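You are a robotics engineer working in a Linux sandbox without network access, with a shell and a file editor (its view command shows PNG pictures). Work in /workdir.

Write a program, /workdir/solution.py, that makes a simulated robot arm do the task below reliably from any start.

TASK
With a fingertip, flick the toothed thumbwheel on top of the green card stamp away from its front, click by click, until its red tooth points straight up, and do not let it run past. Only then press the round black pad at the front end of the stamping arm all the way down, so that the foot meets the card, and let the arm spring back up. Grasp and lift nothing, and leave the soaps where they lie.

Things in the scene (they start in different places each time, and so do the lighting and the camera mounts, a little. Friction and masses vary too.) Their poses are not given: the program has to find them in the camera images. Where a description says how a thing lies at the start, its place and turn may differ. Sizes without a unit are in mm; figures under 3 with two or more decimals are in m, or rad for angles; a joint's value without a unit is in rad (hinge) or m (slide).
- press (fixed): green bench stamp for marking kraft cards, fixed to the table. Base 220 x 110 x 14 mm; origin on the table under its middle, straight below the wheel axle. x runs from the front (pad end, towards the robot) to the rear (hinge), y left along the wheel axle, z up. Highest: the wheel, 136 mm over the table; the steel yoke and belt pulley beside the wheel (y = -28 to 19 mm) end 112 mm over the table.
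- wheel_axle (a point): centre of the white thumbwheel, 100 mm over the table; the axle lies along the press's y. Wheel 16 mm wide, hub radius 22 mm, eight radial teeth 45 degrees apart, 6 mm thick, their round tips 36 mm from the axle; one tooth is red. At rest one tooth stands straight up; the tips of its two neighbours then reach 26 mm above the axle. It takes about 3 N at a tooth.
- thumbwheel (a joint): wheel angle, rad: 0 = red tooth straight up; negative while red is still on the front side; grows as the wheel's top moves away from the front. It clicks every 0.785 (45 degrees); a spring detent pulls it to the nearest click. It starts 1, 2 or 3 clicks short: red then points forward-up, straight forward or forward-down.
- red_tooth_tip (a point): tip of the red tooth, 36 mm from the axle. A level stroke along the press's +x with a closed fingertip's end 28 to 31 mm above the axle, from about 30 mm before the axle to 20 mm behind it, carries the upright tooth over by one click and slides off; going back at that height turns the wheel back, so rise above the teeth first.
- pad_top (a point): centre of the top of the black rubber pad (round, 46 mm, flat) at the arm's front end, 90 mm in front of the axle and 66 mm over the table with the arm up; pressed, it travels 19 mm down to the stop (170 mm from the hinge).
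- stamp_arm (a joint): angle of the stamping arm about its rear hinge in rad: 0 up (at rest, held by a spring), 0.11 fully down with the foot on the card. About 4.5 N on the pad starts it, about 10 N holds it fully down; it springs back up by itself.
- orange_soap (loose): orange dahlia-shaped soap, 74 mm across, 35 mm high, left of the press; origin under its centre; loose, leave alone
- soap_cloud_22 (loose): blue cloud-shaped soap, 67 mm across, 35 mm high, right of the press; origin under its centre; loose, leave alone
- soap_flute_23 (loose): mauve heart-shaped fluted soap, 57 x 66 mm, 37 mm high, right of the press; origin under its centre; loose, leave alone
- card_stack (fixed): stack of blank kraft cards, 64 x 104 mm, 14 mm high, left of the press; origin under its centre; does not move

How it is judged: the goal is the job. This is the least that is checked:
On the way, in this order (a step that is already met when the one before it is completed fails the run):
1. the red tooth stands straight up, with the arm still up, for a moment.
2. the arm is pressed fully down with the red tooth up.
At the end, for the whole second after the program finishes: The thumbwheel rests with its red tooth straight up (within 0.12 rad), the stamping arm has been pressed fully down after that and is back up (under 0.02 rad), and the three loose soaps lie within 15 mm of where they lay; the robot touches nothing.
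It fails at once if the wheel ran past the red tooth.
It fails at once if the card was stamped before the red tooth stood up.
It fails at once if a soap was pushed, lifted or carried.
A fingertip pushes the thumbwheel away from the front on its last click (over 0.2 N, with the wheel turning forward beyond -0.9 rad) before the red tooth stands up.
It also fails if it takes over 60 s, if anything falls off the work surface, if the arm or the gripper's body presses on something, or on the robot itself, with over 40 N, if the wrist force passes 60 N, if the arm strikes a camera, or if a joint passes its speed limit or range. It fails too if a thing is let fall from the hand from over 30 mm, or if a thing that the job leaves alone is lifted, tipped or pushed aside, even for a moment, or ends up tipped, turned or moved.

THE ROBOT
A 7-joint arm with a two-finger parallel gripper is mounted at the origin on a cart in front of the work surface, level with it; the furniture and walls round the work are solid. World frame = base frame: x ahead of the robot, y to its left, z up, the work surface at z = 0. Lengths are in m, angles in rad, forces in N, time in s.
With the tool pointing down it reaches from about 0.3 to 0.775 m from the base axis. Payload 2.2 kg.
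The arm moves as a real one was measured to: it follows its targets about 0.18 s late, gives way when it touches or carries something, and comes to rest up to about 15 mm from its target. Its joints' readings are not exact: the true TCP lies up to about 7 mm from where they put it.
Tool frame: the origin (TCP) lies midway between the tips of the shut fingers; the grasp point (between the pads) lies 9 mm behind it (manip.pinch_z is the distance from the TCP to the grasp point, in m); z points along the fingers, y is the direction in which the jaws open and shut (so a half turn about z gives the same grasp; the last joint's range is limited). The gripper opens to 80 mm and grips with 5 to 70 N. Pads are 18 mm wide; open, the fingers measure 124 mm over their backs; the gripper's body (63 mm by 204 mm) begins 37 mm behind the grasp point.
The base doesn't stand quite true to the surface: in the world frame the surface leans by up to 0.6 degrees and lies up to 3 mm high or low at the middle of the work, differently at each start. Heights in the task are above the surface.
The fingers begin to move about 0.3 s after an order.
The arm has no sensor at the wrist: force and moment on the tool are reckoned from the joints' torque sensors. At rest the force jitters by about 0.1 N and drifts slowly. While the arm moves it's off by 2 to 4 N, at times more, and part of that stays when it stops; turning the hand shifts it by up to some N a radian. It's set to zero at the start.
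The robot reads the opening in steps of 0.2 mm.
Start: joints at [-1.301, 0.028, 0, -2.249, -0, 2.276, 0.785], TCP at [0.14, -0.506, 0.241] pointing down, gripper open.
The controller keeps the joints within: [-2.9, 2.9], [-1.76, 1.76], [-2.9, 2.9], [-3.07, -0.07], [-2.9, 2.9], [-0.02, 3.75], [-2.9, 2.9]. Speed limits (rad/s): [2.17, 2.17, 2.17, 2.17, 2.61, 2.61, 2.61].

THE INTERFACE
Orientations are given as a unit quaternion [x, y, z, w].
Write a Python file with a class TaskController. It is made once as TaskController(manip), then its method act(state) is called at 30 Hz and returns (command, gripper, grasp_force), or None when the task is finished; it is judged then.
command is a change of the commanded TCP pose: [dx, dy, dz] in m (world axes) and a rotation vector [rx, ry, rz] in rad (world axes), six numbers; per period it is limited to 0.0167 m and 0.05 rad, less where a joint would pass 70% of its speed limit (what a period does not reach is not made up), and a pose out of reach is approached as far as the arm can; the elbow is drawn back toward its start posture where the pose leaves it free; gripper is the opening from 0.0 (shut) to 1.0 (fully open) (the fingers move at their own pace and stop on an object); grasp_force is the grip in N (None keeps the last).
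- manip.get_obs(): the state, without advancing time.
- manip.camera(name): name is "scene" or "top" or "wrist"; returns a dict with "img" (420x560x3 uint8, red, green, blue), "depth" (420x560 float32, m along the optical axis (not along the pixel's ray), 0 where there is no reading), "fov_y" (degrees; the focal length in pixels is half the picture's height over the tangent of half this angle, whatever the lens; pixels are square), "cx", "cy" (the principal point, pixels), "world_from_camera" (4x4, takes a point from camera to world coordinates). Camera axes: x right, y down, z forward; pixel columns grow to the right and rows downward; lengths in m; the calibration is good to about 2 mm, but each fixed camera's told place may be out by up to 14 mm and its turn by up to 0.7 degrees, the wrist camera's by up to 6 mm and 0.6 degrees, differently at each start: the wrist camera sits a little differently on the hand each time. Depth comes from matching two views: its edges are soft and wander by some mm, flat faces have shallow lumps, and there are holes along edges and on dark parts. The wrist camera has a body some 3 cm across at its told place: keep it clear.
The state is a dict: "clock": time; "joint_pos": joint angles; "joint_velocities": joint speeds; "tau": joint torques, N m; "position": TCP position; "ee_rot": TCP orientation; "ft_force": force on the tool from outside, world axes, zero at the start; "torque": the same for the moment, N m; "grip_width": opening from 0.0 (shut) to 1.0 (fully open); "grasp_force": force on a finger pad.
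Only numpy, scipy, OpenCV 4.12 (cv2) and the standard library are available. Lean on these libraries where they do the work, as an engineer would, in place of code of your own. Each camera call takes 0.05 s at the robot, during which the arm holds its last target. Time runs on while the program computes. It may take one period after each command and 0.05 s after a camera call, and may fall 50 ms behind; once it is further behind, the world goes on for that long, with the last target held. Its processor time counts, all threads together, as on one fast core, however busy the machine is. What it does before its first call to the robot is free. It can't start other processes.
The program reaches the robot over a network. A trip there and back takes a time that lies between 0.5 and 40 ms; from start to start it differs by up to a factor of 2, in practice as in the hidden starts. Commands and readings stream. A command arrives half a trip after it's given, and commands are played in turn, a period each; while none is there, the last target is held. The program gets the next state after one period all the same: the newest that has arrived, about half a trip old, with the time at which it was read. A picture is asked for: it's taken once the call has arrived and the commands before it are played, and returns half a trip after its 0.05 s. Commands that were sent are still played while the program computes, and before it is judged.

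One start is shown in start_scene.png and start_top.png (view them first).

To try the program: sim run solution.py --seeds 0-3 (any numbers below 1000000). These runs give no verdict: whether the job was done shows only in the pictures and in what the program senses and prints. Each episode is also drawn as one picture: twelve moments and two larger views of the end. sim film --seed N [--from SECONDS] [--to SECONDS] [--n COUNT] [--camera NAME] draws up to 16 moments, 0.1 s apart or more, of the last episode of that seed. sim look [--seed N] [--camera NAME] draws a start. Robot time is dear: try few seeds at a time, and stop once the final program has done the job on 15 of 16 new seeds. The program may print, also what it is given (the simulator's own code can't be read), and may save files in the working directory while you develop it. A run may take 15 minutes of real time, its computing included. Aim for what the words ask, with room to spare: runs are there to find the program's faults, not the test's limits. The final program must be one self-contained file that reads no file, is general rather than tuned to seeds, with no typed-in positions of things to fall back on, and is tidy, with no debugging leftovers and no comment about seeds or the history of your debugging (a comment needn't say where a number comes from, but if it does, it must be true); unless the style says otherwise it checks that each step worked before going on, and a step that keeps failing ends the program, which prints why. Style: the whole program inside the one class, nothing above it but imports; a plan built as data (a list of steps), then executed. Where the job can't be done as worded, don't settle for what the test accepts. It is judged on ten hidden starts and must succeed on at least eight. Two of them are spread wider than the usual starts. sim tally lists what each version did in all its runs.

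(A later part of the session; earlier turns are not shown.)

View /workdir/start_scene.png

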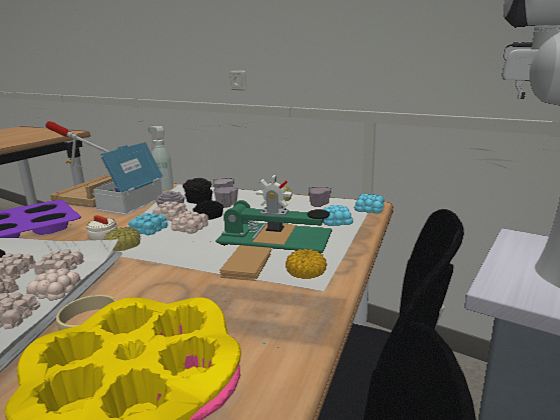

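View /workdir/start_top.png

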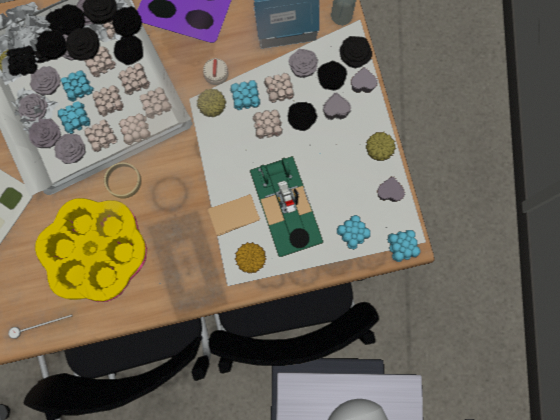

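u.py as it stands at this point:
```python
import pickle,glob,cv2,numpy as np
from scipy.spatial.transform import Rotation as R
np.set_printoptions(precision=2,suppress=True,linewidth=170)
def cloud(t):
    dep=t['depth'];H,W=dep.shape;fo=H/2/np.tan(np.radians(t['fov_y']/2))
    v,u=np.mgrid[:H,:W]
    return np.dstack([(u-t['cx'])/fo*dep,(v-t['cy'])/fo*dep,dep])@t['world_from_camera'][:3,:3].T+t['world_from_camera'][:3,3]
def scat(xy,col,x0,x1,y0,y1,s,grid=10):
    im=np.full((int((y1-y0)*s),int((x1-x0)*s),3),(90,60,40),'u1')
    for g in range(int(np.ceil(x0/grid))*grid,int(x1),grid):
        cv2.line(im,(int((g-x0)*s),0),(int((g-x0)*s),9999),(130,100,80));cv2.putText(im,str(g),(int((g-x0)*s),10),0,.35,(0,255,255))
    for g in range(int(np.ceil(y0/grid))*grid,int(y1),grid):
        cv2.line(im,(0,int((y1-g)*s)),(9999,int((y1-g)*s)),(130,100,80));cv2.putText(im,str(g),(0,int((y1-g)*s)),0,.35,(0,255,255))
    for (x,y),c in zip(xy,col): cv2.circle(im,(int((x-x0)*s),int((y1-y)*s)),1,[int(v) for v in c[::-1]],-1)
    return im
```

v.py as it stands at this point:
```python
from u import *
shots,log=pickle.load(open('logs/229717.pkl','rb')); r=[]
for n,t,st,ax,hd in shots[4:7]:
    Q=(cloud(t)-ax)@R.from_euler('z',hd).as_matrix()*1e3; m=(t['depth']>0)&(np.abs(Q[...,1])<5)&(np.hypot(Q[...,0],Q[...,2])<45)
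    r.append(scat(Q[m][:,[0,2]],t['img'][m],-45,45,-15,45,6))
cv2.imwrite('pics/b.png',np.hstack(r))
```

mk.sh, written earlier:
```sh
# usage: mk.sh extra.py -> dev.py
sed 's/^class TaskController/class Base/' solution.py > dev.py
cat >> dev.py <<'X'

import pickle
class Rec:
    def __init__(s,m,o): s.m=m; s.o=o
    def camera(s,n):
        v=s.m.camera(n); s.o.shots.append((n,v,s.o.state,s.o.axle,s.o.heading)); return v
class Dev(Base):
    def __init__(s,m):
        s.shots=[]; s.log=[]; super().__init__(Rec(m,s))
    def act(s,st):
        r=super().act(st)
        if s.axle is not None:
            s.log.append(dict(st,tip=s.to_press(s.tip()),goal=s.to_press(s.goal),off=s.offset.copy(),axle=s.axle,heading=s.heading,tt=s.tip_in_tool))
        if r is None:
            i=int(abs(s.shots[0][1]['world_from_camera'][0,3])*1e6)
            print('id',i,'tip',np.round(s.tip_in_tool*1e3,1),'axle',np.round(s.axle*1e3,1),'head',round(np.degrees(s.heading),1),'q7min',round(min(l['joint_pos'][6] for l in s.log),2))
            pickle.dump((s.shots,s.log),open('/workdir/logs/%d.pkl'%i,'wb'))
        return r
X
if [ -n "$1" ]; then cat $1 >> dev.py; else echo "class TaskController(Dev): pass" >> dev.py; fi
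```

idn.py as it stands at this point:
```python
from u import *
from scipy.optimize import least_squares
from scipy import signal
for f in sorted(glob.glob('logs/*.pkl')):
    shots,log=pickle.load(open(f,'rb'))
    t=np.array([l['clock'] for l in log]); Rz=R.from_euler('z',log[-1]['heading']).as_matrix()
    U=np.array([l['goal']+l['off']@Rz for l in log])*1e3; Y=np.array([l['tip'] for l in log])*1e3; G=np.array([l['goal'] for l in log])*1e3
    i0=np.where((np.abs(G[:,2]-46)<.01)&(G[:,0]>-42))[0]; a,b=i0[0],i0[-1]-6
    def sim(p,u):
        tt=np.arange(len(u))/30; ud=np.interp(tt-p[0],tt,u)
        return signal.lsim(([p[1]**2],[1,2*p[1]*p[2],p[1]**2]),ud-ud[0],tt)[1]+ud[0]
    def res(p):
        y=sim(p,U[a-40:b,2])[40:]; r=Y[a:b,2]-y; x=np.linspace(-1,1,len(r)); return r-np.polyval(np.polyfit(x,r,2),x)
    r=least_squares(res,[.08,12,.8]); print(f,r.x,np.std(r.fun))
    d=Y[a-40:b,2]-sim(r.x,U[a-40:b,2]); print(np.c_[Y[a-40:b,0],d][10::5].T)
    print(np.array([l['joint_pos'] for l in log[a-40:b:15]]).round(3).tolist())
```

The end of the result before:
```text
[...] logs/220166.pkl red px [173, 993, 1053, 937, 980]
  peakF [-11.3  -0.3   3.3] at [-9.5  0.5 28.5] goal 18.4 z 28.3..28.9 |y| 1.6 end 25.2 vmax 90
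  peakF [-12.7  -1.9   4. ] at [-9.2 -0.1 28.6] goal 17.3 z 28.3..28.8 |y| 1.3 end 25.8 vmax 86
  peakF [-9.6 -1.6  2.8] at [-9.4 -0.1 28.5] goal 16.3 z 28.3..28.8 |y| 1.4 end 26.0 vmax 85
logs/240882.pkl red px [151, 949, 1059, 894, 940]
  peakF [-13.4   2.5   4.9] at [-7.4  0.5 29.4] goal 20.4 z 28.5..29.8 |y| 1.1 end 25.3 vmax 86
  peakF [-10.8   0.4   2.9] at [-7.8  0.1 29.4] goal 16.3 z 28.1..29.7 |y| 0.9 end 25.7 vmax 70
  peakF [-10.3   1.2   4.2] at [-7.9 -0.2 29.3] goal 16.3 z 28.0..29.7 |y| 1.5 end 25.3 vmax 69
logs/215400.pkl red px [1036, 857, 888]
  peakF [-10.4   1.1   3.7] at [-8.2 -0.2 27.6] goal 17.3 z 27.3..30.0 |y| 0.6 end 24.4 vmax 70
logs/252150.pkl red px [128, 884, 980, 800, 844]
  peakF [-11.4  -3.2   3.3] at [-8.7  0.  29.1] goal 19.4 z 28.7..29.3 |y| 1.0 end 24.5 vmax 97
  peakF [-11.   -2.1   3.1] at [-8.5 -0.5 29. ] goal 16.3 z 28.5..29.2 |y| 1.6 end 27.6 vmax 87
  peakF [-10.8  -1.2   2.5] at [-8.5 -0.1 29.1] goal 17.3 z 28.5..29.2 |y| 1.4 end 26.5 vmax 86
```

```bash
cd /workdir; cat solution.py; sim film --seed 42 --from 11.8 --to 21.5 --n 16 --camera wrist
```

View /workdir/pics/film_28_42.png

```text
import collections

import cv2
import numpy as np
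from scipy.optimize import least_squares
from scipy.spatial.transform import Rotation


class TaskController:
    """Flicks the stamp's thumbwheel until its red tooth is up, then presses the pad.

    The shut hand points down with its camera towards the front of the press. That camera sees
    both the fingertip and the wheel, so its own mounting error cancels. Places are given for the
    fingertip's end in the press frame: origin on the axle, x to the rear, y left, z up.
    """

    class StepFailed(Exception):
        """A step did not have its effect; the message says why."""

    # The press
    BASE_SIZE = (0.220, 0.110)
    BASE_HEIGHT = 0.014
    GREEN = ((58, 45, 25), (88, 255, 190))      # HSV bounds
    AXLE_HEIGHT = 0.100
    HUB_RADIUS = 0.022
    TOOTH_REACH = 0.033             # axle to the centre of a tooth's round tip
    TOOTH_RADIUS = 0.003
    CLICK = np.pi / 4
    PAD = np.array([-0.090, 0.0, -0.034])
    PAD_TRAVEL = 0.019

    # The fingertip
    TIP_HALF_WIDTH = 0.009
    TIP_LENGTH = 0.0177             # from the ledge behind the rubber pads to their end

    # Motion
    PERIOD = 1 / 30
    LAG_PERIODS = 9                 # from a command to the reading that shows it
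    TRIM_RATE = 0.18                # share of the remaining offset taken up per period
    TURN_TRIM_RATE = 0.06
    MAX_TRIM = 0.025
    MAX_TURN_TRIM = 0.04
    ALL_AXES, ACROSS_STROKE, NO_AXES = (1, 1, 1), (0, 1, 1), (0, 0, 0)
    MAX_WRIST_TURN = 3.55           # hand's heading less its bearing from the base

    # The job
    SURVEY = np.array([0.0, 0.030, 0.120])
    LOOK = np.array([0.015, 0.030, 0.060])
    CLEAR_HEIGHT = 0.052
    FIRST_CATCH = np.radians(-36)   # the least upright a tooth may be and still be pushed
    TOOTH_CLEARANCE = 0.0027
    LOWEST_STROKE = 0.0275
    STROKE_START = -0.080
    TEETH_BEGIN = -0.020
    NUDGE_END = -0.011              # just touching an upright tooth
    STROKE_END = 0.028              # allows for the arm giving way against the detent
    STROKE_SPEED = 0.030
    UPRIGHT = 0.08
    MAX_STROKES = 5
    JAM_FORCE = 20.0
    STAMP_FORCE = 20.0

    def __init__(self, manip):
        self.manip = manip
        self.state = None
        self.axle = self.heading = self.wheel_angle = None
        self.tip_in_tool = np.zeros(3)
        self.plan = [
            ("find the press", self.find_press),
            ("bring the hand over it", self.swing_over),
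            ("measure the press", self.measure_press),
            ("flick the red tooth up", self.flick_until_upright),
            ("press the pad", self.stamp),
            ("check the result", self.check_result),
        ]
        self.commands = self.execute()

    def act(self, state):
        self.state = state
        command = next(self.commands, None)
        return None if command is None else (command, 0.0, 20.0)

    def execute(self):
        self.goal = np.array(self.state["position"])
        self.hand_heading = self.bearing(self.hand_rotation().apply([1, 0, 0]))
        self.sent = collections.deque([(self.goal, self.hand_rotation())], self.LAG_PERIODS)
        self.trim = np.zeros(3)
        self.turn_trim = np.zeros(3)
        for name, step in self.plan:
            try:
                yield from step()
            except self.StepFailed as reason:
                print(f"Stopped: could not {name}: {reason}")
                if self.axle is not None:
                    yield from self.rise(self.SURVEY[2])
                return
        print("Done: red tooth up, card stamped, arm back up.")

    # ---------------------------------------------------------------- steps

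    def find_press(self):
        """Rough pose of the press from the outline of its green base in the top view."""
        for _ in range(3):
            points, hsv = self.picture("top")
            green = cv2.inRange(hsv, *self.GREEN)
            green = cv2.morphologyEx(green, cv2.MORPH_OPEN, np.ones((3, 3), np.uint8))
            count, labels = cv2.connectedComponents(cv2.dilate(green, np.ones((35, 35), np.uint8)))
            usable = (green > 0) & (np.abs(points[..., 2] - 0.04) < 0.08)
            for label in range(1, count):
                blob = points[usable & (labels == label)]
                if len(blob) < 500:
                    continue
                centre, size, heading = self.rectangle(blob)
                if np.allclose(size, self.BASE_SIZE, atol=0.025):
                    self.axle, self.heading = np.append(centre, self.AXLE_HEIGHT), heading
                    return
            yield from self.hold(0.2)
        raise self.StepFailed("no green base of the right size in the top view")

    def swing_over(self):
        """Swing round the base, well above the work, while the hand shuts and turns."""
        start, end = self.goal, self.to_world(self.SURVEY)
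        polar = np.array([[np.hypot(*p[:2]), self.bearing(p), p[2], heading] for p, heading in
                          ((start, self.hand_heading), (end, self.work_heading()))])
        for share in self.ramp(4.5):
            radius, bearing, height, self.hand_heading = polar[0] + share * (polar[1] - polar[0])
            height += 0.04 * np.sin(np.pi * share)
            goal = np.array([radius * np.cos(bearing), radius * np.sin(bearing), height])
            yield self.track(goal, trimmed=self.NO_AXES)
        yield from self.hold(0.5, trimmed=self.NO_AXES)
        if np.linalg.norm(self.tip() - end) > 0.03:
            raise self.StepFailed("the arm did not arrive")
        if self.state["grip_width"] > 0.03:
            raise self.StepFailed("the fingers did not shut")

    def measure_press(self):
        yield from self.observe(self.locate_fingertip, self.locate_base)
        yield from self.look()

    def flick_until_upright(self):
        for _ in range(self.MAX_STROKES):
            if self.wheel_angle > -self.UPRIGHT:
                break
            yield from self.stroke()
            yield from self.look()
        self.require_upright()

    def stamp(self):
        """Push the pad down until the force shows the stop; the travel must agree."""
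        above = self.PAD + [0.0, 0.0, 0.012]
        yield from self.move([self.PAD[0], 0.0, self.CLEAR_HEIGHT], 0.12)
        for _ in range(2):
            yield from self.move(above, 0.10)
            yield from self.hold(0.5)
            unloaded = self.state["ft_force"][2]
            force = 0.0
            while force < self.STAMP_FORCE and self.to_press(self.goal)[2] > self.PAD[2] - 0.06:
                yield self.track(self.goal - [0.0, 0.0, 0.02 * self.PERIOD], trimmed=self.NO_AXES)
                force = self.state["ft_force"][2] - unloaded
            yield from self.hold(0.5, trimmed=self.NO_AXES)
            travel = self.PAD[2] - self.to_press(self.tip())[2]
            print(f"Pad pressed {travel * 1e3:.1f} mm with {force:.0f} N")
            yield from self.move(above, 0.04, trimmed=self.NO_AXES)
            if force >= self.STAMP_FORCE and abs(travel - self.PAD_TRAVEL) < 0.004:
                return
        raise self.StepFailed("the pad did not reach its stop")

    def check_result(self):
        """The wheel rides on the stamping arm, so its height tells whether the arm is up."""
        rest_height = self.axle[2]
        yield from self.rise(self.LOOK[2])
        yield from self.look()
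        self.require_upright()
        if self.axle[2] < rest_height - 0.0015:
            raise self.StepFailed("the stamping arm did not spring back")

    # ---------------------------------------------------------------- the wheel

    def stroke(self):
        """One level stroke against the top tooth, passing just over the tooth before it.

        The wheel can rest between clicks, so the height follows from its measured angle; if the
        top tooth is already the red one, it is only pushed upright. The long run-up lets the
        height settle. Among the teeth the trim along the stroke is frozen, or it would build up
        against the detent and make the finger lunge.
        """
        top_tooth = (self.wheel_angle - self.FIRST_CATCH) % self.CLICK + self.FIRST_CATCH
        tooth_before = self.TOOTH_REACH * np.cos(top_tooth - self.CLICK) + self.TOOTH_RADIUS
        height = max(tooth_before + self.TOOTH_CLEARANCE, self.LOWEST_STROKE)
        end = self.NUDGE_END if self.wheel_angle >= self.FIRST_CATCH else self.STROKE_END

        yield from self.move([self.STROKE_START, 0.0, self.CLEAR_HEIGHT], 0.12)
        yield from self.move([self.STROKE_START, 0.0, height], 0.05)
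        yield from self.hold(0.2)
        unloaded = np.array(self.state["ft_force"])
        length = end - self.STROKE_START
        shares = np.append(self.ramp(length / self.STROKE_SPEED + 0.3), np.ones(self.LAG_PERIODS))
        for x in self.STROKE_START + shares * length:
            yield self.track(self.to_world([x, 0.0, height]),
                             self.ALL_AXES if x < self.TEETH_BEGIN else self.ACROSS_STROKE)
            if np.linalg.norm(self.state["ft_force"] - unloaded) > self.JAM_FORCE:
                print("The finger met too much force; stroke broken off")
                self.goal = self.tip()
                break
        yield from self.rise(self.CLEAR_HEIGHT)

    def look(self):
        yield from self.move(self.LOOK, 0.08)
        yield from self.hold(0.5, trimmed=self.NO_AXES)
        yield from self.observe(self.locate_wheel)
        print(f"Red tooth at {np.degrees(self.wheel_angle):.0f} degrees")

    def require_upright(self):
        if abs(self.wheel_angle) > self.UPRIGHT:
            raise self.StepFailed(f"the red tooth is at {np.degrees(self.wheel_angle):.0f} degrees")

    # ---------------------------------------------------------------- perception

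    def picture(self, name):
        """World point (NaN without depth) and HSV colour of every pixel."""
        view = self.manip.camera(name)
        depth = np.where(view["depth"] > 0, view["depth"], np.nan)
        focal = depth.shape[0] / 2 / np.tan(np.radians(view["fov_y"]) / 2)
        rows, columns = np.indices(depth.shape)
        points = np.dstack([(columns - view["cx"]) / focal * depth,
                            (rows - view["cy"]) / focal * depth, depth])
        pose = np.asarray(view["world_from_camera"])
        return points @ pose[:3, :3].T + pose[:3, 3], cv2.cvtColor(view["img"], cv2.COLOR_RGB2HSV)

    def observe(self, *measurements):
        """Apply the measurements to a wrist picture, with a new picture if one of them fails."""
        for tries_left in (2, 1, 0):
            points, hsv = self.picture("wrist")
            yield self.track(self.goal, trimmed=self.NO_AXES)
            valid = np.isfinite(points[..., 2])
            try:
                for measure in measurements:
                    measure(points[valid], hsv[valid])
                return
            except self.StepFailed:
                if not tries_left:
                    raise
            yield from self.hold(0.2, trimmed=self.NO_AXES)

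    def locate_fingertip(self, points, hsv):
        """The fingertip's end in the tool frame, from the pads' near face and their ledge."""
        local = (points - self.state["position"]) @ self.hand_rotation().as_matrix()
        local = local[np.all(np.abs(local - [0.0, 0.0, -0.010]) < [0.020, 0.025, 0.020], axis=1)]
        middle = local[np.abs(local[:, 1]) < 0.003]
        if len(middle) < 200:
            raise self.StepFailed("the fingertip is not in the wrist picture")
        ledge_z = np.percentile(middle[:, 2], 30)
        ledge = local[np.abs(local[:, 2] - ledge_z) < 0.0015]
        face = middle[np.abs(middle[:, 2] - ledge_z - 0.007) < 0.004]
        if len(face) < 20:
            raise self.StepFailed("the fingertip's face is not in the wrist picture")
        centre_y = np.mean(np.percentile(ledge[:, 1], [10, 90]))
        ledge_z = np.median(ledge[np.abs(ledge[:, 1] - centre_y) < 0.006, 2])
        self.tip_in_tool = np.array([np.median(face[:, 0]) - self.TIP_HALF_WIDTH, centre_y,
                                     ledge_z + self.TIP_LENGTH])

    def locate_base(self, points, hsv):
        """Refine the press's pose from the top face of its base."""
        local = self.to_press(points)
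        green = np.all((hsv >= self.GREEN[0]) & (hsv <= self.GREEN[1]), axis=1)
        green &= np.all(np.abs(local - [0.0, 0.0, -0.085]) < [0.15, 0.09, 0.025], axis=1)
        if green.sum() < 1000:
            raise self.StepFailed("the base is not in the wrist picture")
        top = np.median(points[green, 2])
        centre, size, heading = self.rectangle(points[green & (np.abs(points[:, 2] - top) < 0.003)])
        if not np.allclose(size, self.BASE_SIZE, atol=0.015):
            raise self.StepFailed("the base has the wrong outline in the wrist picture")
        self.axle = np.append(centre, top - self.BASE_HEIGHT + self.AXLE_HEIGHT)
        self.heading = heading

    def locate_wheel(self, points, hsv):
        """Fit the wheel's profile to the depth points; the red pixels tell which tooth is which."""
        local = self.to_press(points)
        near = (np.hypot(local[:, 0], local[:, 2]) < 0.045) & (np.abs(local[:, 1]) < 0.018)
        local, hsv = local[near], hsv[near]
        crown = local[local[:, 2] > 0.019]
        red = local[((hsv[:, 0] < 7) | (hsv[:, 0] > 172)) & (hsv[:, 1] > 90) & (hsv[:, 2] > 35)]
        if len(crown) < 300:
            raise self.StepFailed("the wheel is not in the wrist picture")
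        y = np.mean(np.percentile(crown[:, 1], [5, 95]))
        rim = local[(np.abs(local[:, 1] - y) < 0.005) & (local[:, 2] > -0.003)][:, [0, 2]]
        fits = [least_squares(self.profile_distance, [0.0, 0.0, phase], args=(rim,), loss="cauchy",
                              f_scale=0.0007, x_scale=[1.0, 1.0, 30.0])
                for phase in np.arange(3) * self.CLICK / 3]
        fit = min(fits, key=lambda result: result.cost)
        if np.median(np.abs(fit.fun)) > 0.001:
            raise self.StepFailed("the wheel's profile does not fit the depth points")
        x, z, phase = fit.x
        if len(red) >= 15:
            red_angle = np.median(np.arctan2(red[:, 0] - x, red[:, 2] - z))
        elif self.wheel_angle is None:
            red_angle = -np.pi  # not yet turned into view from under the wheel
        else:
            raise self.StepFailed("the red tooth is not in the wrist picture")
        self.wheel_angle = phase + self.CLICK * np.round((red_angle - phase) / self.CLICK)
        self.axle = self.to_world([x, y, z])

    def profile_distance(self, pose, points):
        """Signed distance of (x, z) points from the outline of a wheel at (x, z, angle)."""
        x, z = (points - pose[:2]).T
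        radius = np.hypot(x, z)
        angle = (np.arctan2(x, z) - pose[2] + self.CLICK / 2) % self.CLICK - self.CLICK / 2
        beyond_tip = np.maximum(radius * np.cos(angle) - self.TOOTH_REACH, 0.0)
        tooth = np.hypot(beyond_tip, radius * np.sin(angle)) - self.TOOTH_RADIUS
        return np.minimum(tooth, radius - self.HUB_RADIUS)

    def rectangle(self, points):
        """Centre, (length, width) and outward heading of the tightest rectangle seen from above."""
        centre, size, degrees = cv2.minAreaRect(points[:, :2].astype(np.float32))
        heading = np.radians(degrees + (90 if size[0] < size[1] else 0))
        outward = self.bearing(centre)
        heading = outward + (heading - outward + np.pi / 2) % np.pi - np.pi / 2
        return np.array(centre), sorted(size, reverse=True), heading

    # ---------------------------------------------------------------- frames

    @staticmethod
    def bearing(vector):
        return np.arctan2(vector[1], vector[0])

    def to_world(self, local):
        return self.axle + Rotation.from_euler("z", self.heading).apply(local)

    def to_press(self, world):
        return (world - self.axle) @ Rotation.from_euler("z", self.heading).as_matrix()

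    def hand_rotation(self):
        return Rotation.from_quat(self.state["ee_rot"])

    def tip(self):
        return self.state["position"] + self.hand_rotation().apply(self.tip_in_tool)

    def work_heading(self):
        """Camera towards the front of the press, as far as the last joint allows."""
        return min(self.heading + np.pi, self.bearing(self.axle) + self.MAX_WRIST_TURN)

    # ---------------------------------------------------------------- motion

    def ramp(self, seconds):
        """Shares of the way, one per period, with a smooth start and stop."""
        time = np.linspace(0.0, 1.0, max(int(seconds / self.PERIOD), 8) + 2)
        speed = np.minimum(np.minimum(time, 1.0 - time) * seconds, 0.4)[1:-1]
        return np.cumsum(speed) / speed.sum()

    def move(self, local, speed, trimmed=ALL_AXES):
        start, end = self.goal, self.to_world(local)
        first, last = self.hand_heading, self.work_heading()
        for share in self.ramp(np.linalg.norm(end - start) / speed + 0.3):
            self.hand_heading = first + share * (last - first)
            yield self.track(start + share * (end - start), trimmed)

    def rise(self, height):
        x, y, z = self.to_press(self.goal)
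        yield from self.move([x, y, max(z, height)], 0.08, self.ACROSS_STROKE)

    def hold(self, seconds, trimmed=ALL_AXES):
        for _ in range(round(seconds / self.PERIOD)):
            yield self.track(self.goal, trimmed)

    def track(self, goal, trimmed=ALL_AXES):
        """The command for one period.

        Joint friction and load leave the arm short of its targets. That offset is measured
        against the target sent one lag ago, and added to the new target as a trim, which is
        updated only along the press axes flagged in `trimmed`.
        """
        self.goal = goal
        if any(trimmed):
            due_position, due_rotation = self.sent[0]
            offset = due_position - self.state["position"]
            turn_offset = (due_rotation * self.hand_rotation().inv()).as_rotvec()
            axes = Rotation.from_euler("z", self.heading)
            change = axes.apply(axes.inv().apply(offset - self.trim) * trimmed)
            self.trim = np.clip(self.trim + self.TRIM_RATE * change, -self.MAX_TRIM, self.MAX_TRIM)
            self.turn_trim = np.clip(
                self.turn_trim + self.TURN_TRIM_RATE * (turn_offset - self.turn_trim),
                -self.MAX_TURN_TRIM, self.MAX_TURN_TRIM)
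        pointing_down = Rotation.from_euler("xz", [np.pi, self.hand_heading])
        position = goal + self.trim - pointing_down.apply(self.tip_in_tool)
        rotation = Rotation.from_rotvec(self.turn_trim) * pointing_down
        last_position, last_rotation = self.sent[-1]
        self.sent.append((position, rotation))
        return np.concatenate([position - last_position,
                               (rotation * last_rotation.inv()).as_rotvec()])
picture: /workdir/pics/part_0_42.png
```

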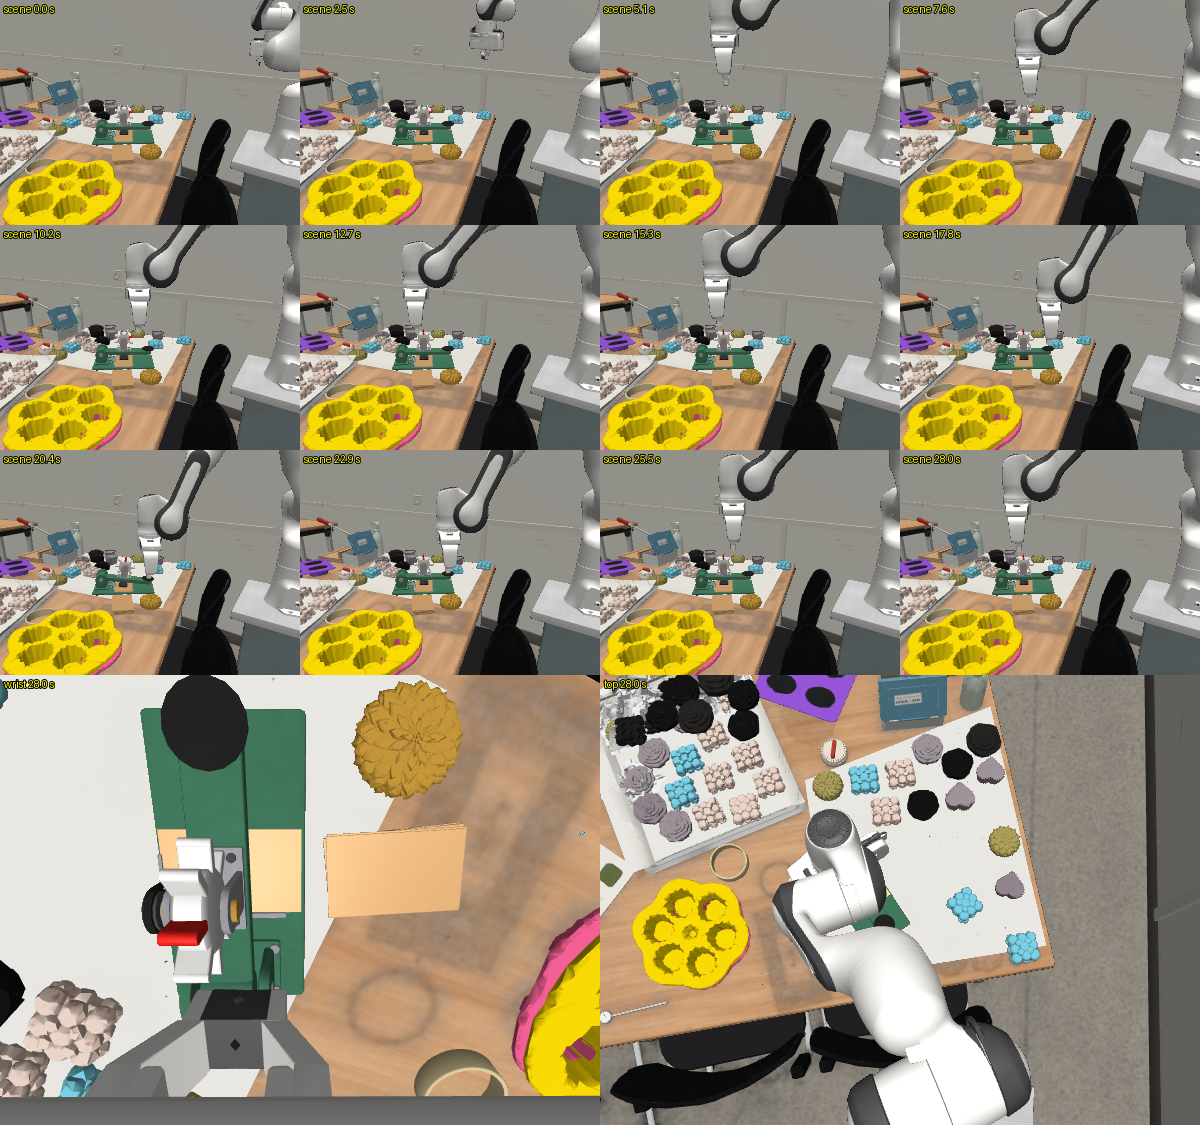

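```bash
cd /workdir; python3 - <<'E'
s=open('solution.py').read()
s=s.replace('''            yield from self.hold(0.2)
        raise self.StepFailed("no green''','''            yield from self.hold(0.2, trimmed=self.NO_AXES)
        raise self.StepFailed("no green''')
s=s.replace('''                yield self.track(self.goal - [0.0, 0.0, 0.02 * self.PERIOD], trimmed=self.NO_AXES)''','''                lower = self.goal - [0.0, 0.0, self.STAMP_SPEED * self.PERIOD]
                yield self.track(lower, trimmed=self.NO_AXES)''').replace("    STAMP_FORCE = 20.0\n","    STAMP_SPEED = 0.020\n    STAMP_FORCE = 20.0\n")
open('solution.py','w').write(s)
E
cat > v.py <<'E'
from u import *
import solution
from solution import TaskController as T
for f in glob.glob('logs/*.pkl'):
    shots,log=pickle.load(open(f,'rb'))
    class M:
        def camera(s,n): return s.v
    m=M(); c=T(m); rect=c.rectangle; sz=[]
    c.rectangle=lambda p:(sz.append(np.array(rect(p)[1])*1e3),rect(p))[1]
    m.v=shots[0][1]; list(c.find_press()); a0=c.axle.copy()
    def pic(k):
        m.v=shots[k][1]; c.state=shots[k][2]; p,h=c.picture('wrist'); ok=np.isfinite(p[...,2]); return p[ok],h[ok]
    c.locate_base(*pic(1)); a1=c.axle.copy(); p,h=pic(2); c.locate_wheel(p,h); w=c.wheel_angle
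    c.wheel_angle=None; h[:,1]=0; c.locate_wheel(p,h)
    print(sz,(a1-a0)*1e3,(c.axle-a1)*1e3,np.degrees([w,c.wheel_angle]))
# failure path: blank picture
v=dict(shots[0][1]); v['img']=v['img']*0; m.v=v; c=T(m)
while c.act(shots[0][2]) is not None: pass
E
python3 v.py && sim run solution.py --seeds 1000-1007
```

```text
[array([217.09, 108.5 ]), array([217.47, 107.85])] [7.64 4.67 6.51] [-2.48  1.93  0.75] [ -71.85 -161.84]
[array([219.25, 106.72]), array([217.04, 107.59])] [17.89  6.82  1.32] [-2.23  1.59  0.4 ] [ -45.84 -180.84]
[array([217.83, 108.7 ]), array([217.12, 107.41])] [ 7.78 -0.4   1.51] [-1.02  2.92  0.1 ] [-135.76 -180.76]
[array([218.93, 108.9 ]), array([218.06, 108.58])] [  6.14 -13.27   6.43] [-2.46  3.29  0.8 ] [-135.53 -180.53]
[array([219.8 , 106.91]), array([214.68, 107.71])] [18.75 -9.68  9.57] [-2.79  2.98  0.39] [-111.99 -201.99]
[array([220.93, 108.62]), array([218.35, 108.24])] [11.18  7.97  8.43] [-5.01  2.24  1.34] [-136.75 -181.75]
Stopped: could not find the press: no green base of the right size in the top view
seed 1000: ran (44.42 s)
  peaks (forces smoothed over 0.04 s; joint_speed as a share of its limit): {'wrist_N': 26.65, 'joint_speed': 0.22}
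  printed:
    Red tooth at -136 degrees
    Red tooth at -91 degrees
    Red tooth at -46 degrees
    Red tooth at -1 degrees
    Pad pressed 20.5 mm with 20 N
    Red tooth at -1 degrees
    Done: red tooth up, card stamped, arm back up.
seed 1001: ran (27.85 s)
  peaks (forces smoothed over 0.04 s; joint_speed as a share of its limit): {'wrist_N': 22.0, 'joint_speed': 0.32}
  printed:
    Red tooth at -46 degrees
    Red tooth at -1 degrees
    Pad pressed 19.4 mm with 21 N
    Red tooth at -1 degrees
    Done: red tooth up, card stamped, arm back up.
seed 1002: ran (35.86 s)
  peaks (forces smoothed over 0.04 s; joint_speed as a share of its limit): {'wrist_N': 22.83, 'joint_speed': 0.25}
  printed:
    Red tooth at -104 degrees
    Red tooth at -47 degrees
    Red tooth at -1 degrees
    Pad pressed 19.0 mm with 21 N
    Red tooth at -2 degrees
    Done: red tooth up, card stamped, arm back up.
seed 1003: ran (28.49 s, 0.12 s of it while the program computed)
  peaks (forces smoothed over 0.04 s; joint_speed as a share of its limit): {'wrist_N': 27.14, 'joint_speed': 0.25}
  printed:
    Red tooth at -64 degrees
    Red tooth at -1 degrees
    Pad pressed 19.7 mm with 21 N
    Red tooth at -1 degrees
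    Done: red tooth up, card stamped, arm back up.
seed 1004: ran (44.28 s)
  peaks (forces smoothed over 0.04 s; joint_speed as a share of its limit): {'wrist_N': 24.85, 'joint_speed': 0.26}
  printed:
    Red tooth at -137 degrees
    Red tooth at -92 degrees
    Red tooth at -47 degrees
    Red tooth at -2 degrees
    Pad pressed 19.6 mm with 20 N
    Red tooth at -2 degrees
    Done: red tooth up, card stamped, arm back up.
seed 1005: ran (28.05 s)
  peaks (forces smoothed over 0.04 s; joint_speed as a share of its limit): {'wrist_N': 24.58, 'joint_speed': 0.26}
  printed:
    Red tooth at -69 degrees
    Red tooth at -0 degrees
    Pad pressed 19.7 mm with 21 N
    Red tooth at -0 degrees
    Done: red tooth up, card stamped, arm back up.
seed 1006: ran (44.96 s, 0.1 s of it while the program computed)
  peaks (forces smoothed over 0.04 s; joint_speed as a share of its limit): {'wrist_N': 23.06, 'joint_speed': 0.27}
  printed:
    Red tooth at -136 degrees
    Red tooth at -91 degrees
    Red tooth at -46 degrees
    Red tooth at -1 degrees
    Pad pressed 20.3 mm with 20 N
    Red tooth at -1 degrees
    Done: red tooth up, card stamped, arm back up.
seed 1007: ran (28.27 s)
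  peaks (forces smoothed over 0.04 s; joint_speed as a share of its limit): {'wrist_N': 25.28, 'joint_speed': 0.25}
  printed:
    Red tooth at -46 degrees
    Red tooth at -1 degrees
    Pad pressed 20.3 mm with 20 N
    Red tooth at -1 degrees
    Done: red tooth up, card stamped, arm back up.
seed 1000 drawn, picture: /workdir/pics/film_36_1000.png
seed 1001 drawn, picture: /workdir/pics/film_36_1001.png
seed 1002 drawn, picture: /workdir/pics/film_36_1002.png
seed 1003 drawn, picture: /workdir/pics/film_36_1003.png
seed 1004 drawn, picture: /workdir/pics/film_36_1004.png
seed 1005 drawn, picture: /workdir/pics/film_36_1005.png
seed 1006 drawn, picture: /workdir/pics/film_36_1006.png
seed 1007 drawn, picture: /workdir/pics/film_36_1007.png
8 run
```

```bash
cd /workdir; sim run solution.py --seeds 1008-1015; sim tally; python3 - <<'E'
import cv2,glob,numpy as np
r=[cv2.resize(cv2.imread(sorted(glob.glob('/workdir/pics/film_*_%d.png'%s))[-1])[675:,:600],(420,315)) for s in range(1000,1016)]
cv2.imwrite('/workdir/pics/b.png',np.vstack([np.hstack(r[i:i+4]) for i in range(0,16,4)]))
E
sim film --seed 1003 --from 11.5 --to 23.5 --n 16 --camera wrist
```

View /workdir/pics/b.png

```text
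seed 1008: ran (36.17 s, 0.05 s of it while the program computed)
  peaks (forces smoothed over 0.04 s; joint_speed as a share of its limit): {'wrist_N': 24.1, 'joint_speed': 0.3}
  printed:
    Red tooth at -91 degrees
    Red tooth at -46 degrees
    Red tooth at -1 degrees
    Pad pressed 20.8 mm with 20 N
    Red tooth at -1 degrees
    Done: red tooth up, card stamped, arm back up.
seed 1009: ran (28.39 s, 0.11 s of it while the program computed)
  peaks (forces smoothed over 0.04 s; joint_speed as a share of its limit): {'wrist_N': 24.73, 'joint_speed': 0.25}
  printed:
    Red tooth at -47 degrees
    Red tooth at -2 degrees
    Pad pressed 19.0 mm with 20 N
    Red tooth at -2 degrees
    Done: red tooth up, card stamped, arm back up.
seed 1010: ran (44.36 s)
  peaks (forces smoothed over 0.04 s; joint_speed as a share of its limit): {'wrist_N': 24.54, 'joint_speed': 0.3}
  printed:
    Red tooth at -136 degrees
    Red tooth at -91 degrees
    Red tooth at -46 degrees
    Red tooth at -1 degrees
    Pad pressed 20.5 mm with 21 N
    Red tooth at -1 degrees
    Done: red tooth up, card stamped, arm back up.
seed 1011: ran (44.25 s)
  peaks (forces smoothed over 0.04 s; joint_speed as a share of its limit): {'wrist_N': 25.28, 'joint_speed': 0.23}
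  printed:
    Red tooth at -91 degrees
    The finger met too much force; stroke broken off
    Red tooth at -91 degrees
    Red tooth at -46 degrees
    Red tooth at -1 degrees
    Pad pressed 19.1 mm with 20 N
    Red tooth at -1 degrees
    Done: red tooth up, card stamped, arm back up.
seed 1012: ran (36.33 s, 0.11 s of it while the program computed)
  peaks (forces smoothed over 0.04 s; joint_speed as a share of its limit): {'wrist_N': 26.77, 'joint_speed': 0.3}
  printed:
    Red tooth at -113 degrees
    Red tooth at -45 degrees
    Red tooth at -1 degrees
    Pad pressed 19.7 mm with 20 N
    Red tooth at -1 degrees
    Done: red tooth up, card stamped, arm back up.
seed 1013: ran (26.95 s, 0.06 s of it while the program computed)
  peaks (forces smoothed over 0.04 s; joint_speed as a share of its limit): {'wrist_N': 24.48, 'joint_speed': 0.24}
  printed:
    Red tooth at -27 degrees
    Red tooth at -1 degrees
    Pad pressed 18.6 mm with 21 N
    Red tooth at -1 degrees
    Done: red tooth up, card stamped, arm back up.
seed 1014: ran (36.08 s, 0.05 s of it while the program computed)
  peaks (forces smoothed over 0.04 s; joint_speed as a share of its limit): {'wrist_N': 24.34, 'joint_speed': 0.31}
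  printed:
    Red tooth at -112 degrees
    Red tooth at -46 degrees
    Red tooth at -1 degrees
    Pad pressed 20.6 mm with 20 N
    Red tooth at -1 degrees
    Done: red tooth up, card stamped, arm back up.
seed 1015: ran (28.1 s)
  peaks (forces smoothed over 0.04 s; joint_speed as a share of its limit): {'wrist_N': 25.45, 'joint_speed': 0.25}
  printed:
    Red tooth at -47 degrees
    Red tooth at -2 degrees
    Pad pressed 20.0 mm with 20 N
    Red tooth at -2 degrees
    Done: red tooth up, card stamped, arm back up.
seed 1008 drawn, picture: /workdir/pics/film_44_1008.png
seed 1009 drawn, picture: /workdir/pics/film_44_1009.png
seed 1010 drawn, picture: /workdir/pics/film_44_1010.png
seed 1011 drawn, picture: /workdir/pics/film_44_1011.png
seed 1012 drawn, picture: /workdir/pics/film_44_1012.png
seed 1013 drawn, picture: /workdir/pics/film_44_1013.png
seed 1014 drawn, picture: /workdir/pics/film_44_1014.png
seed 1015 drawn, picture: /workdir/pics/film_44_1015.png
8 run
version 1, probe.py: 4 runs, on seeds 0-3; peak wrist force 0 N, highest fall 0 mm, largest shift of a thing to be left alone 0 mm
version 2, probe.py: 2 runs, on seeds 0-1; peak wrist force 1 N, highest fall 0 mm, largest shift of a thing to be left alone 0 mm
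version 3, dev.py: 3 runs, on seeds 0-2; peak wrist force 0 N, highest fall 0 mm, largest shift of a thing to be left alone 0 mm
version 4, dev.py: 3 runs, on seeds 0-2; peak wrist force 11 N, highest fall 0 mm, largest shift of a thing to be left alone 0 mm
version 5, dev.py: 3 runs, on seeds 0-2; peak wrist force 24 N, highest fall 0 mm, largest shift of a thing to be left alone 0 mm
version 6, dev.py: 1 runs, on seeds 1; peak wrist force 22 N, highest fall 0 mm, largest shift of a thing to be left alone 0 mm
version 7, dev.py: 5 runs, on seeds 3-7; peak wrist force 25 N, highest fall 0 mm, largest shift of a thing to be left alone 0 mm
version 8, dev.py: 1 runs, on seeds 7; peak wrist force 14 N, highest fall 0 mm, largest shift of a thing to be left alone 0 mm
version 9, dev.py: 6 runs, on seeds 23,33-34,41-43; peak wrist force 25 N, highest fall 0 mm, largest shift of a thing to be left alone 0 mm
version 10, solution.py as it stands: 16 runs, on seeds 1000-1015; peak wrist force 27 N, highest fall 0 mm, largest shift of a thing to be left alone 0 mm
picture: /workdir/pics/part_1_1003.png
```

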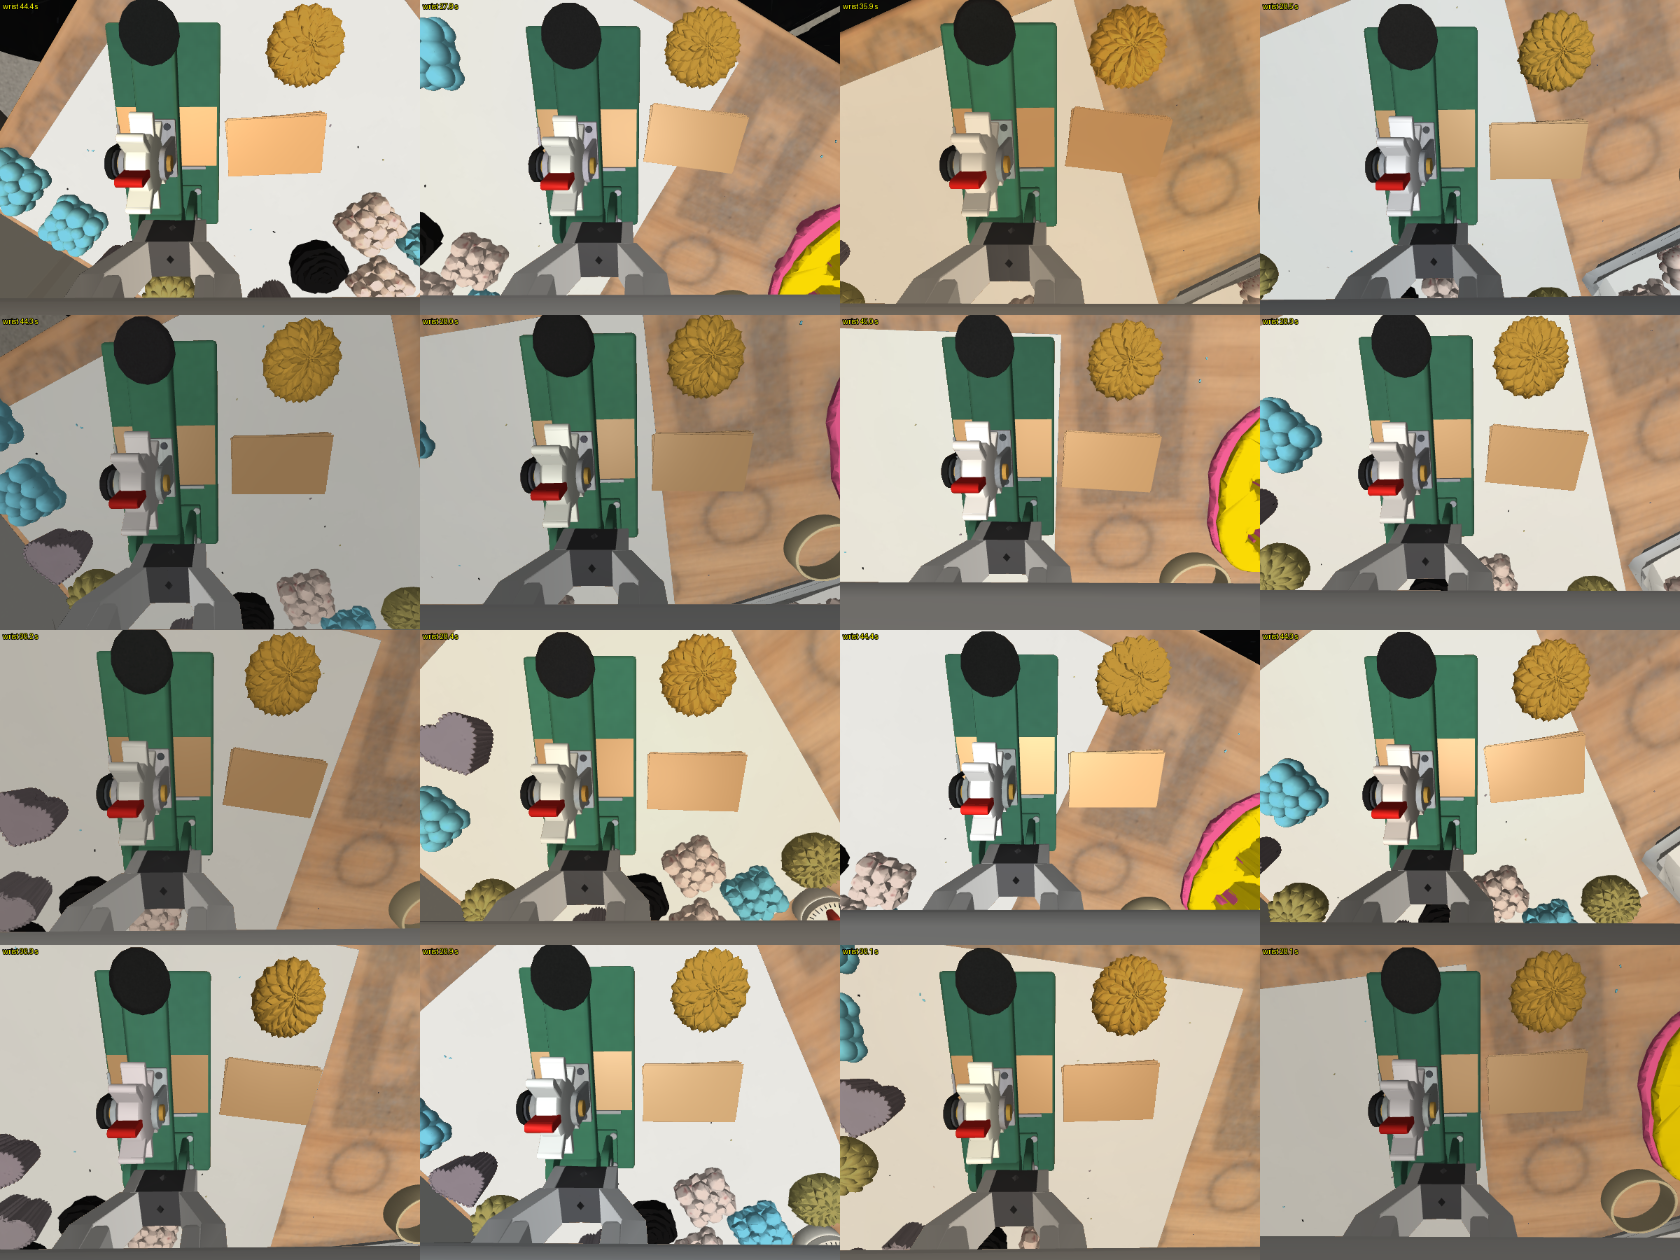

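```bash
cd /workdir; cp "$(sim film --seed 1007 --from 12.0 --to 13.5 --n 16 --camera wrist | awk '{print $2}')" pics/b.png; rm -rf dev.py probe.py x?.py v.py v2.py idn.py tr.py an.py u.py mk.sh looks.txt *.pkl logs __pycache__; ls
```

View /workdir/pics/b.png

```text
pics
solution.py
start_scene.png
start_top.png
```

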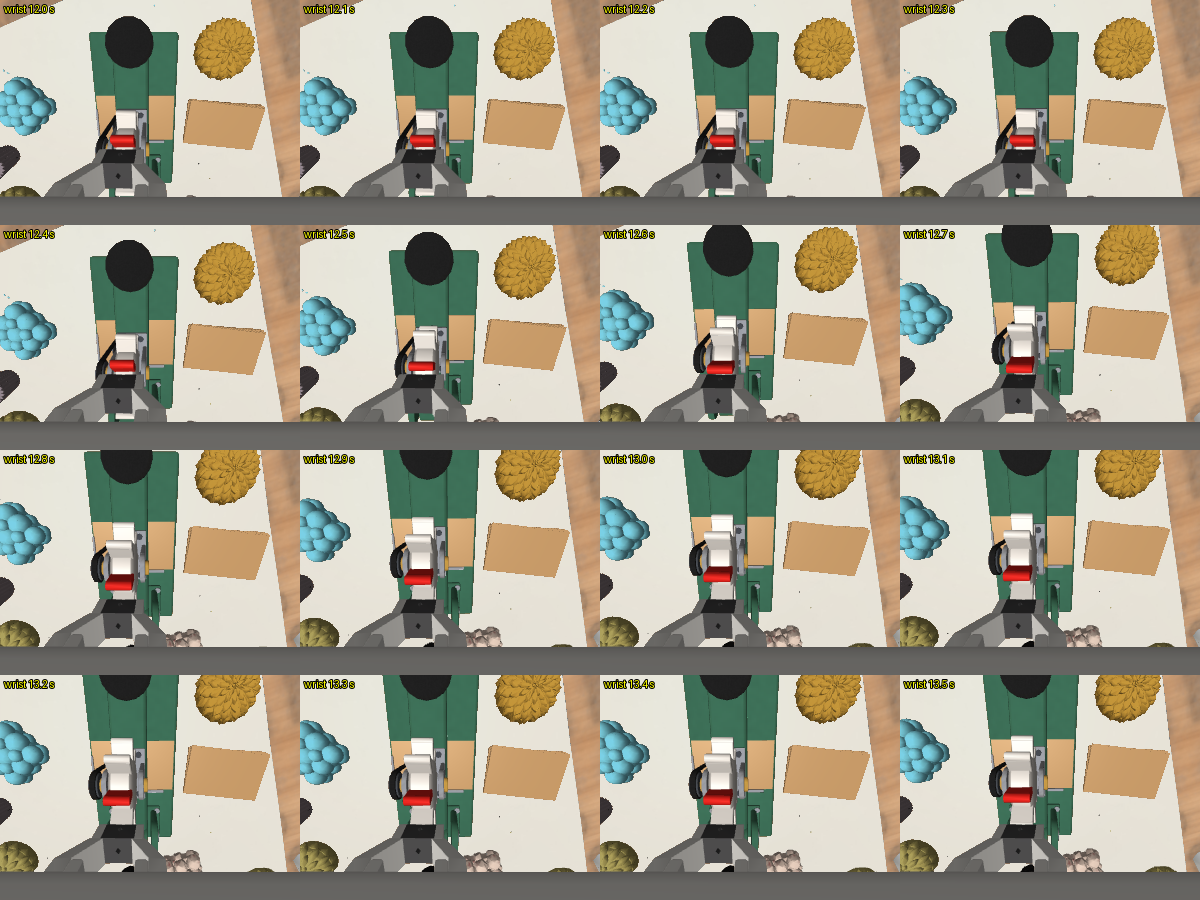

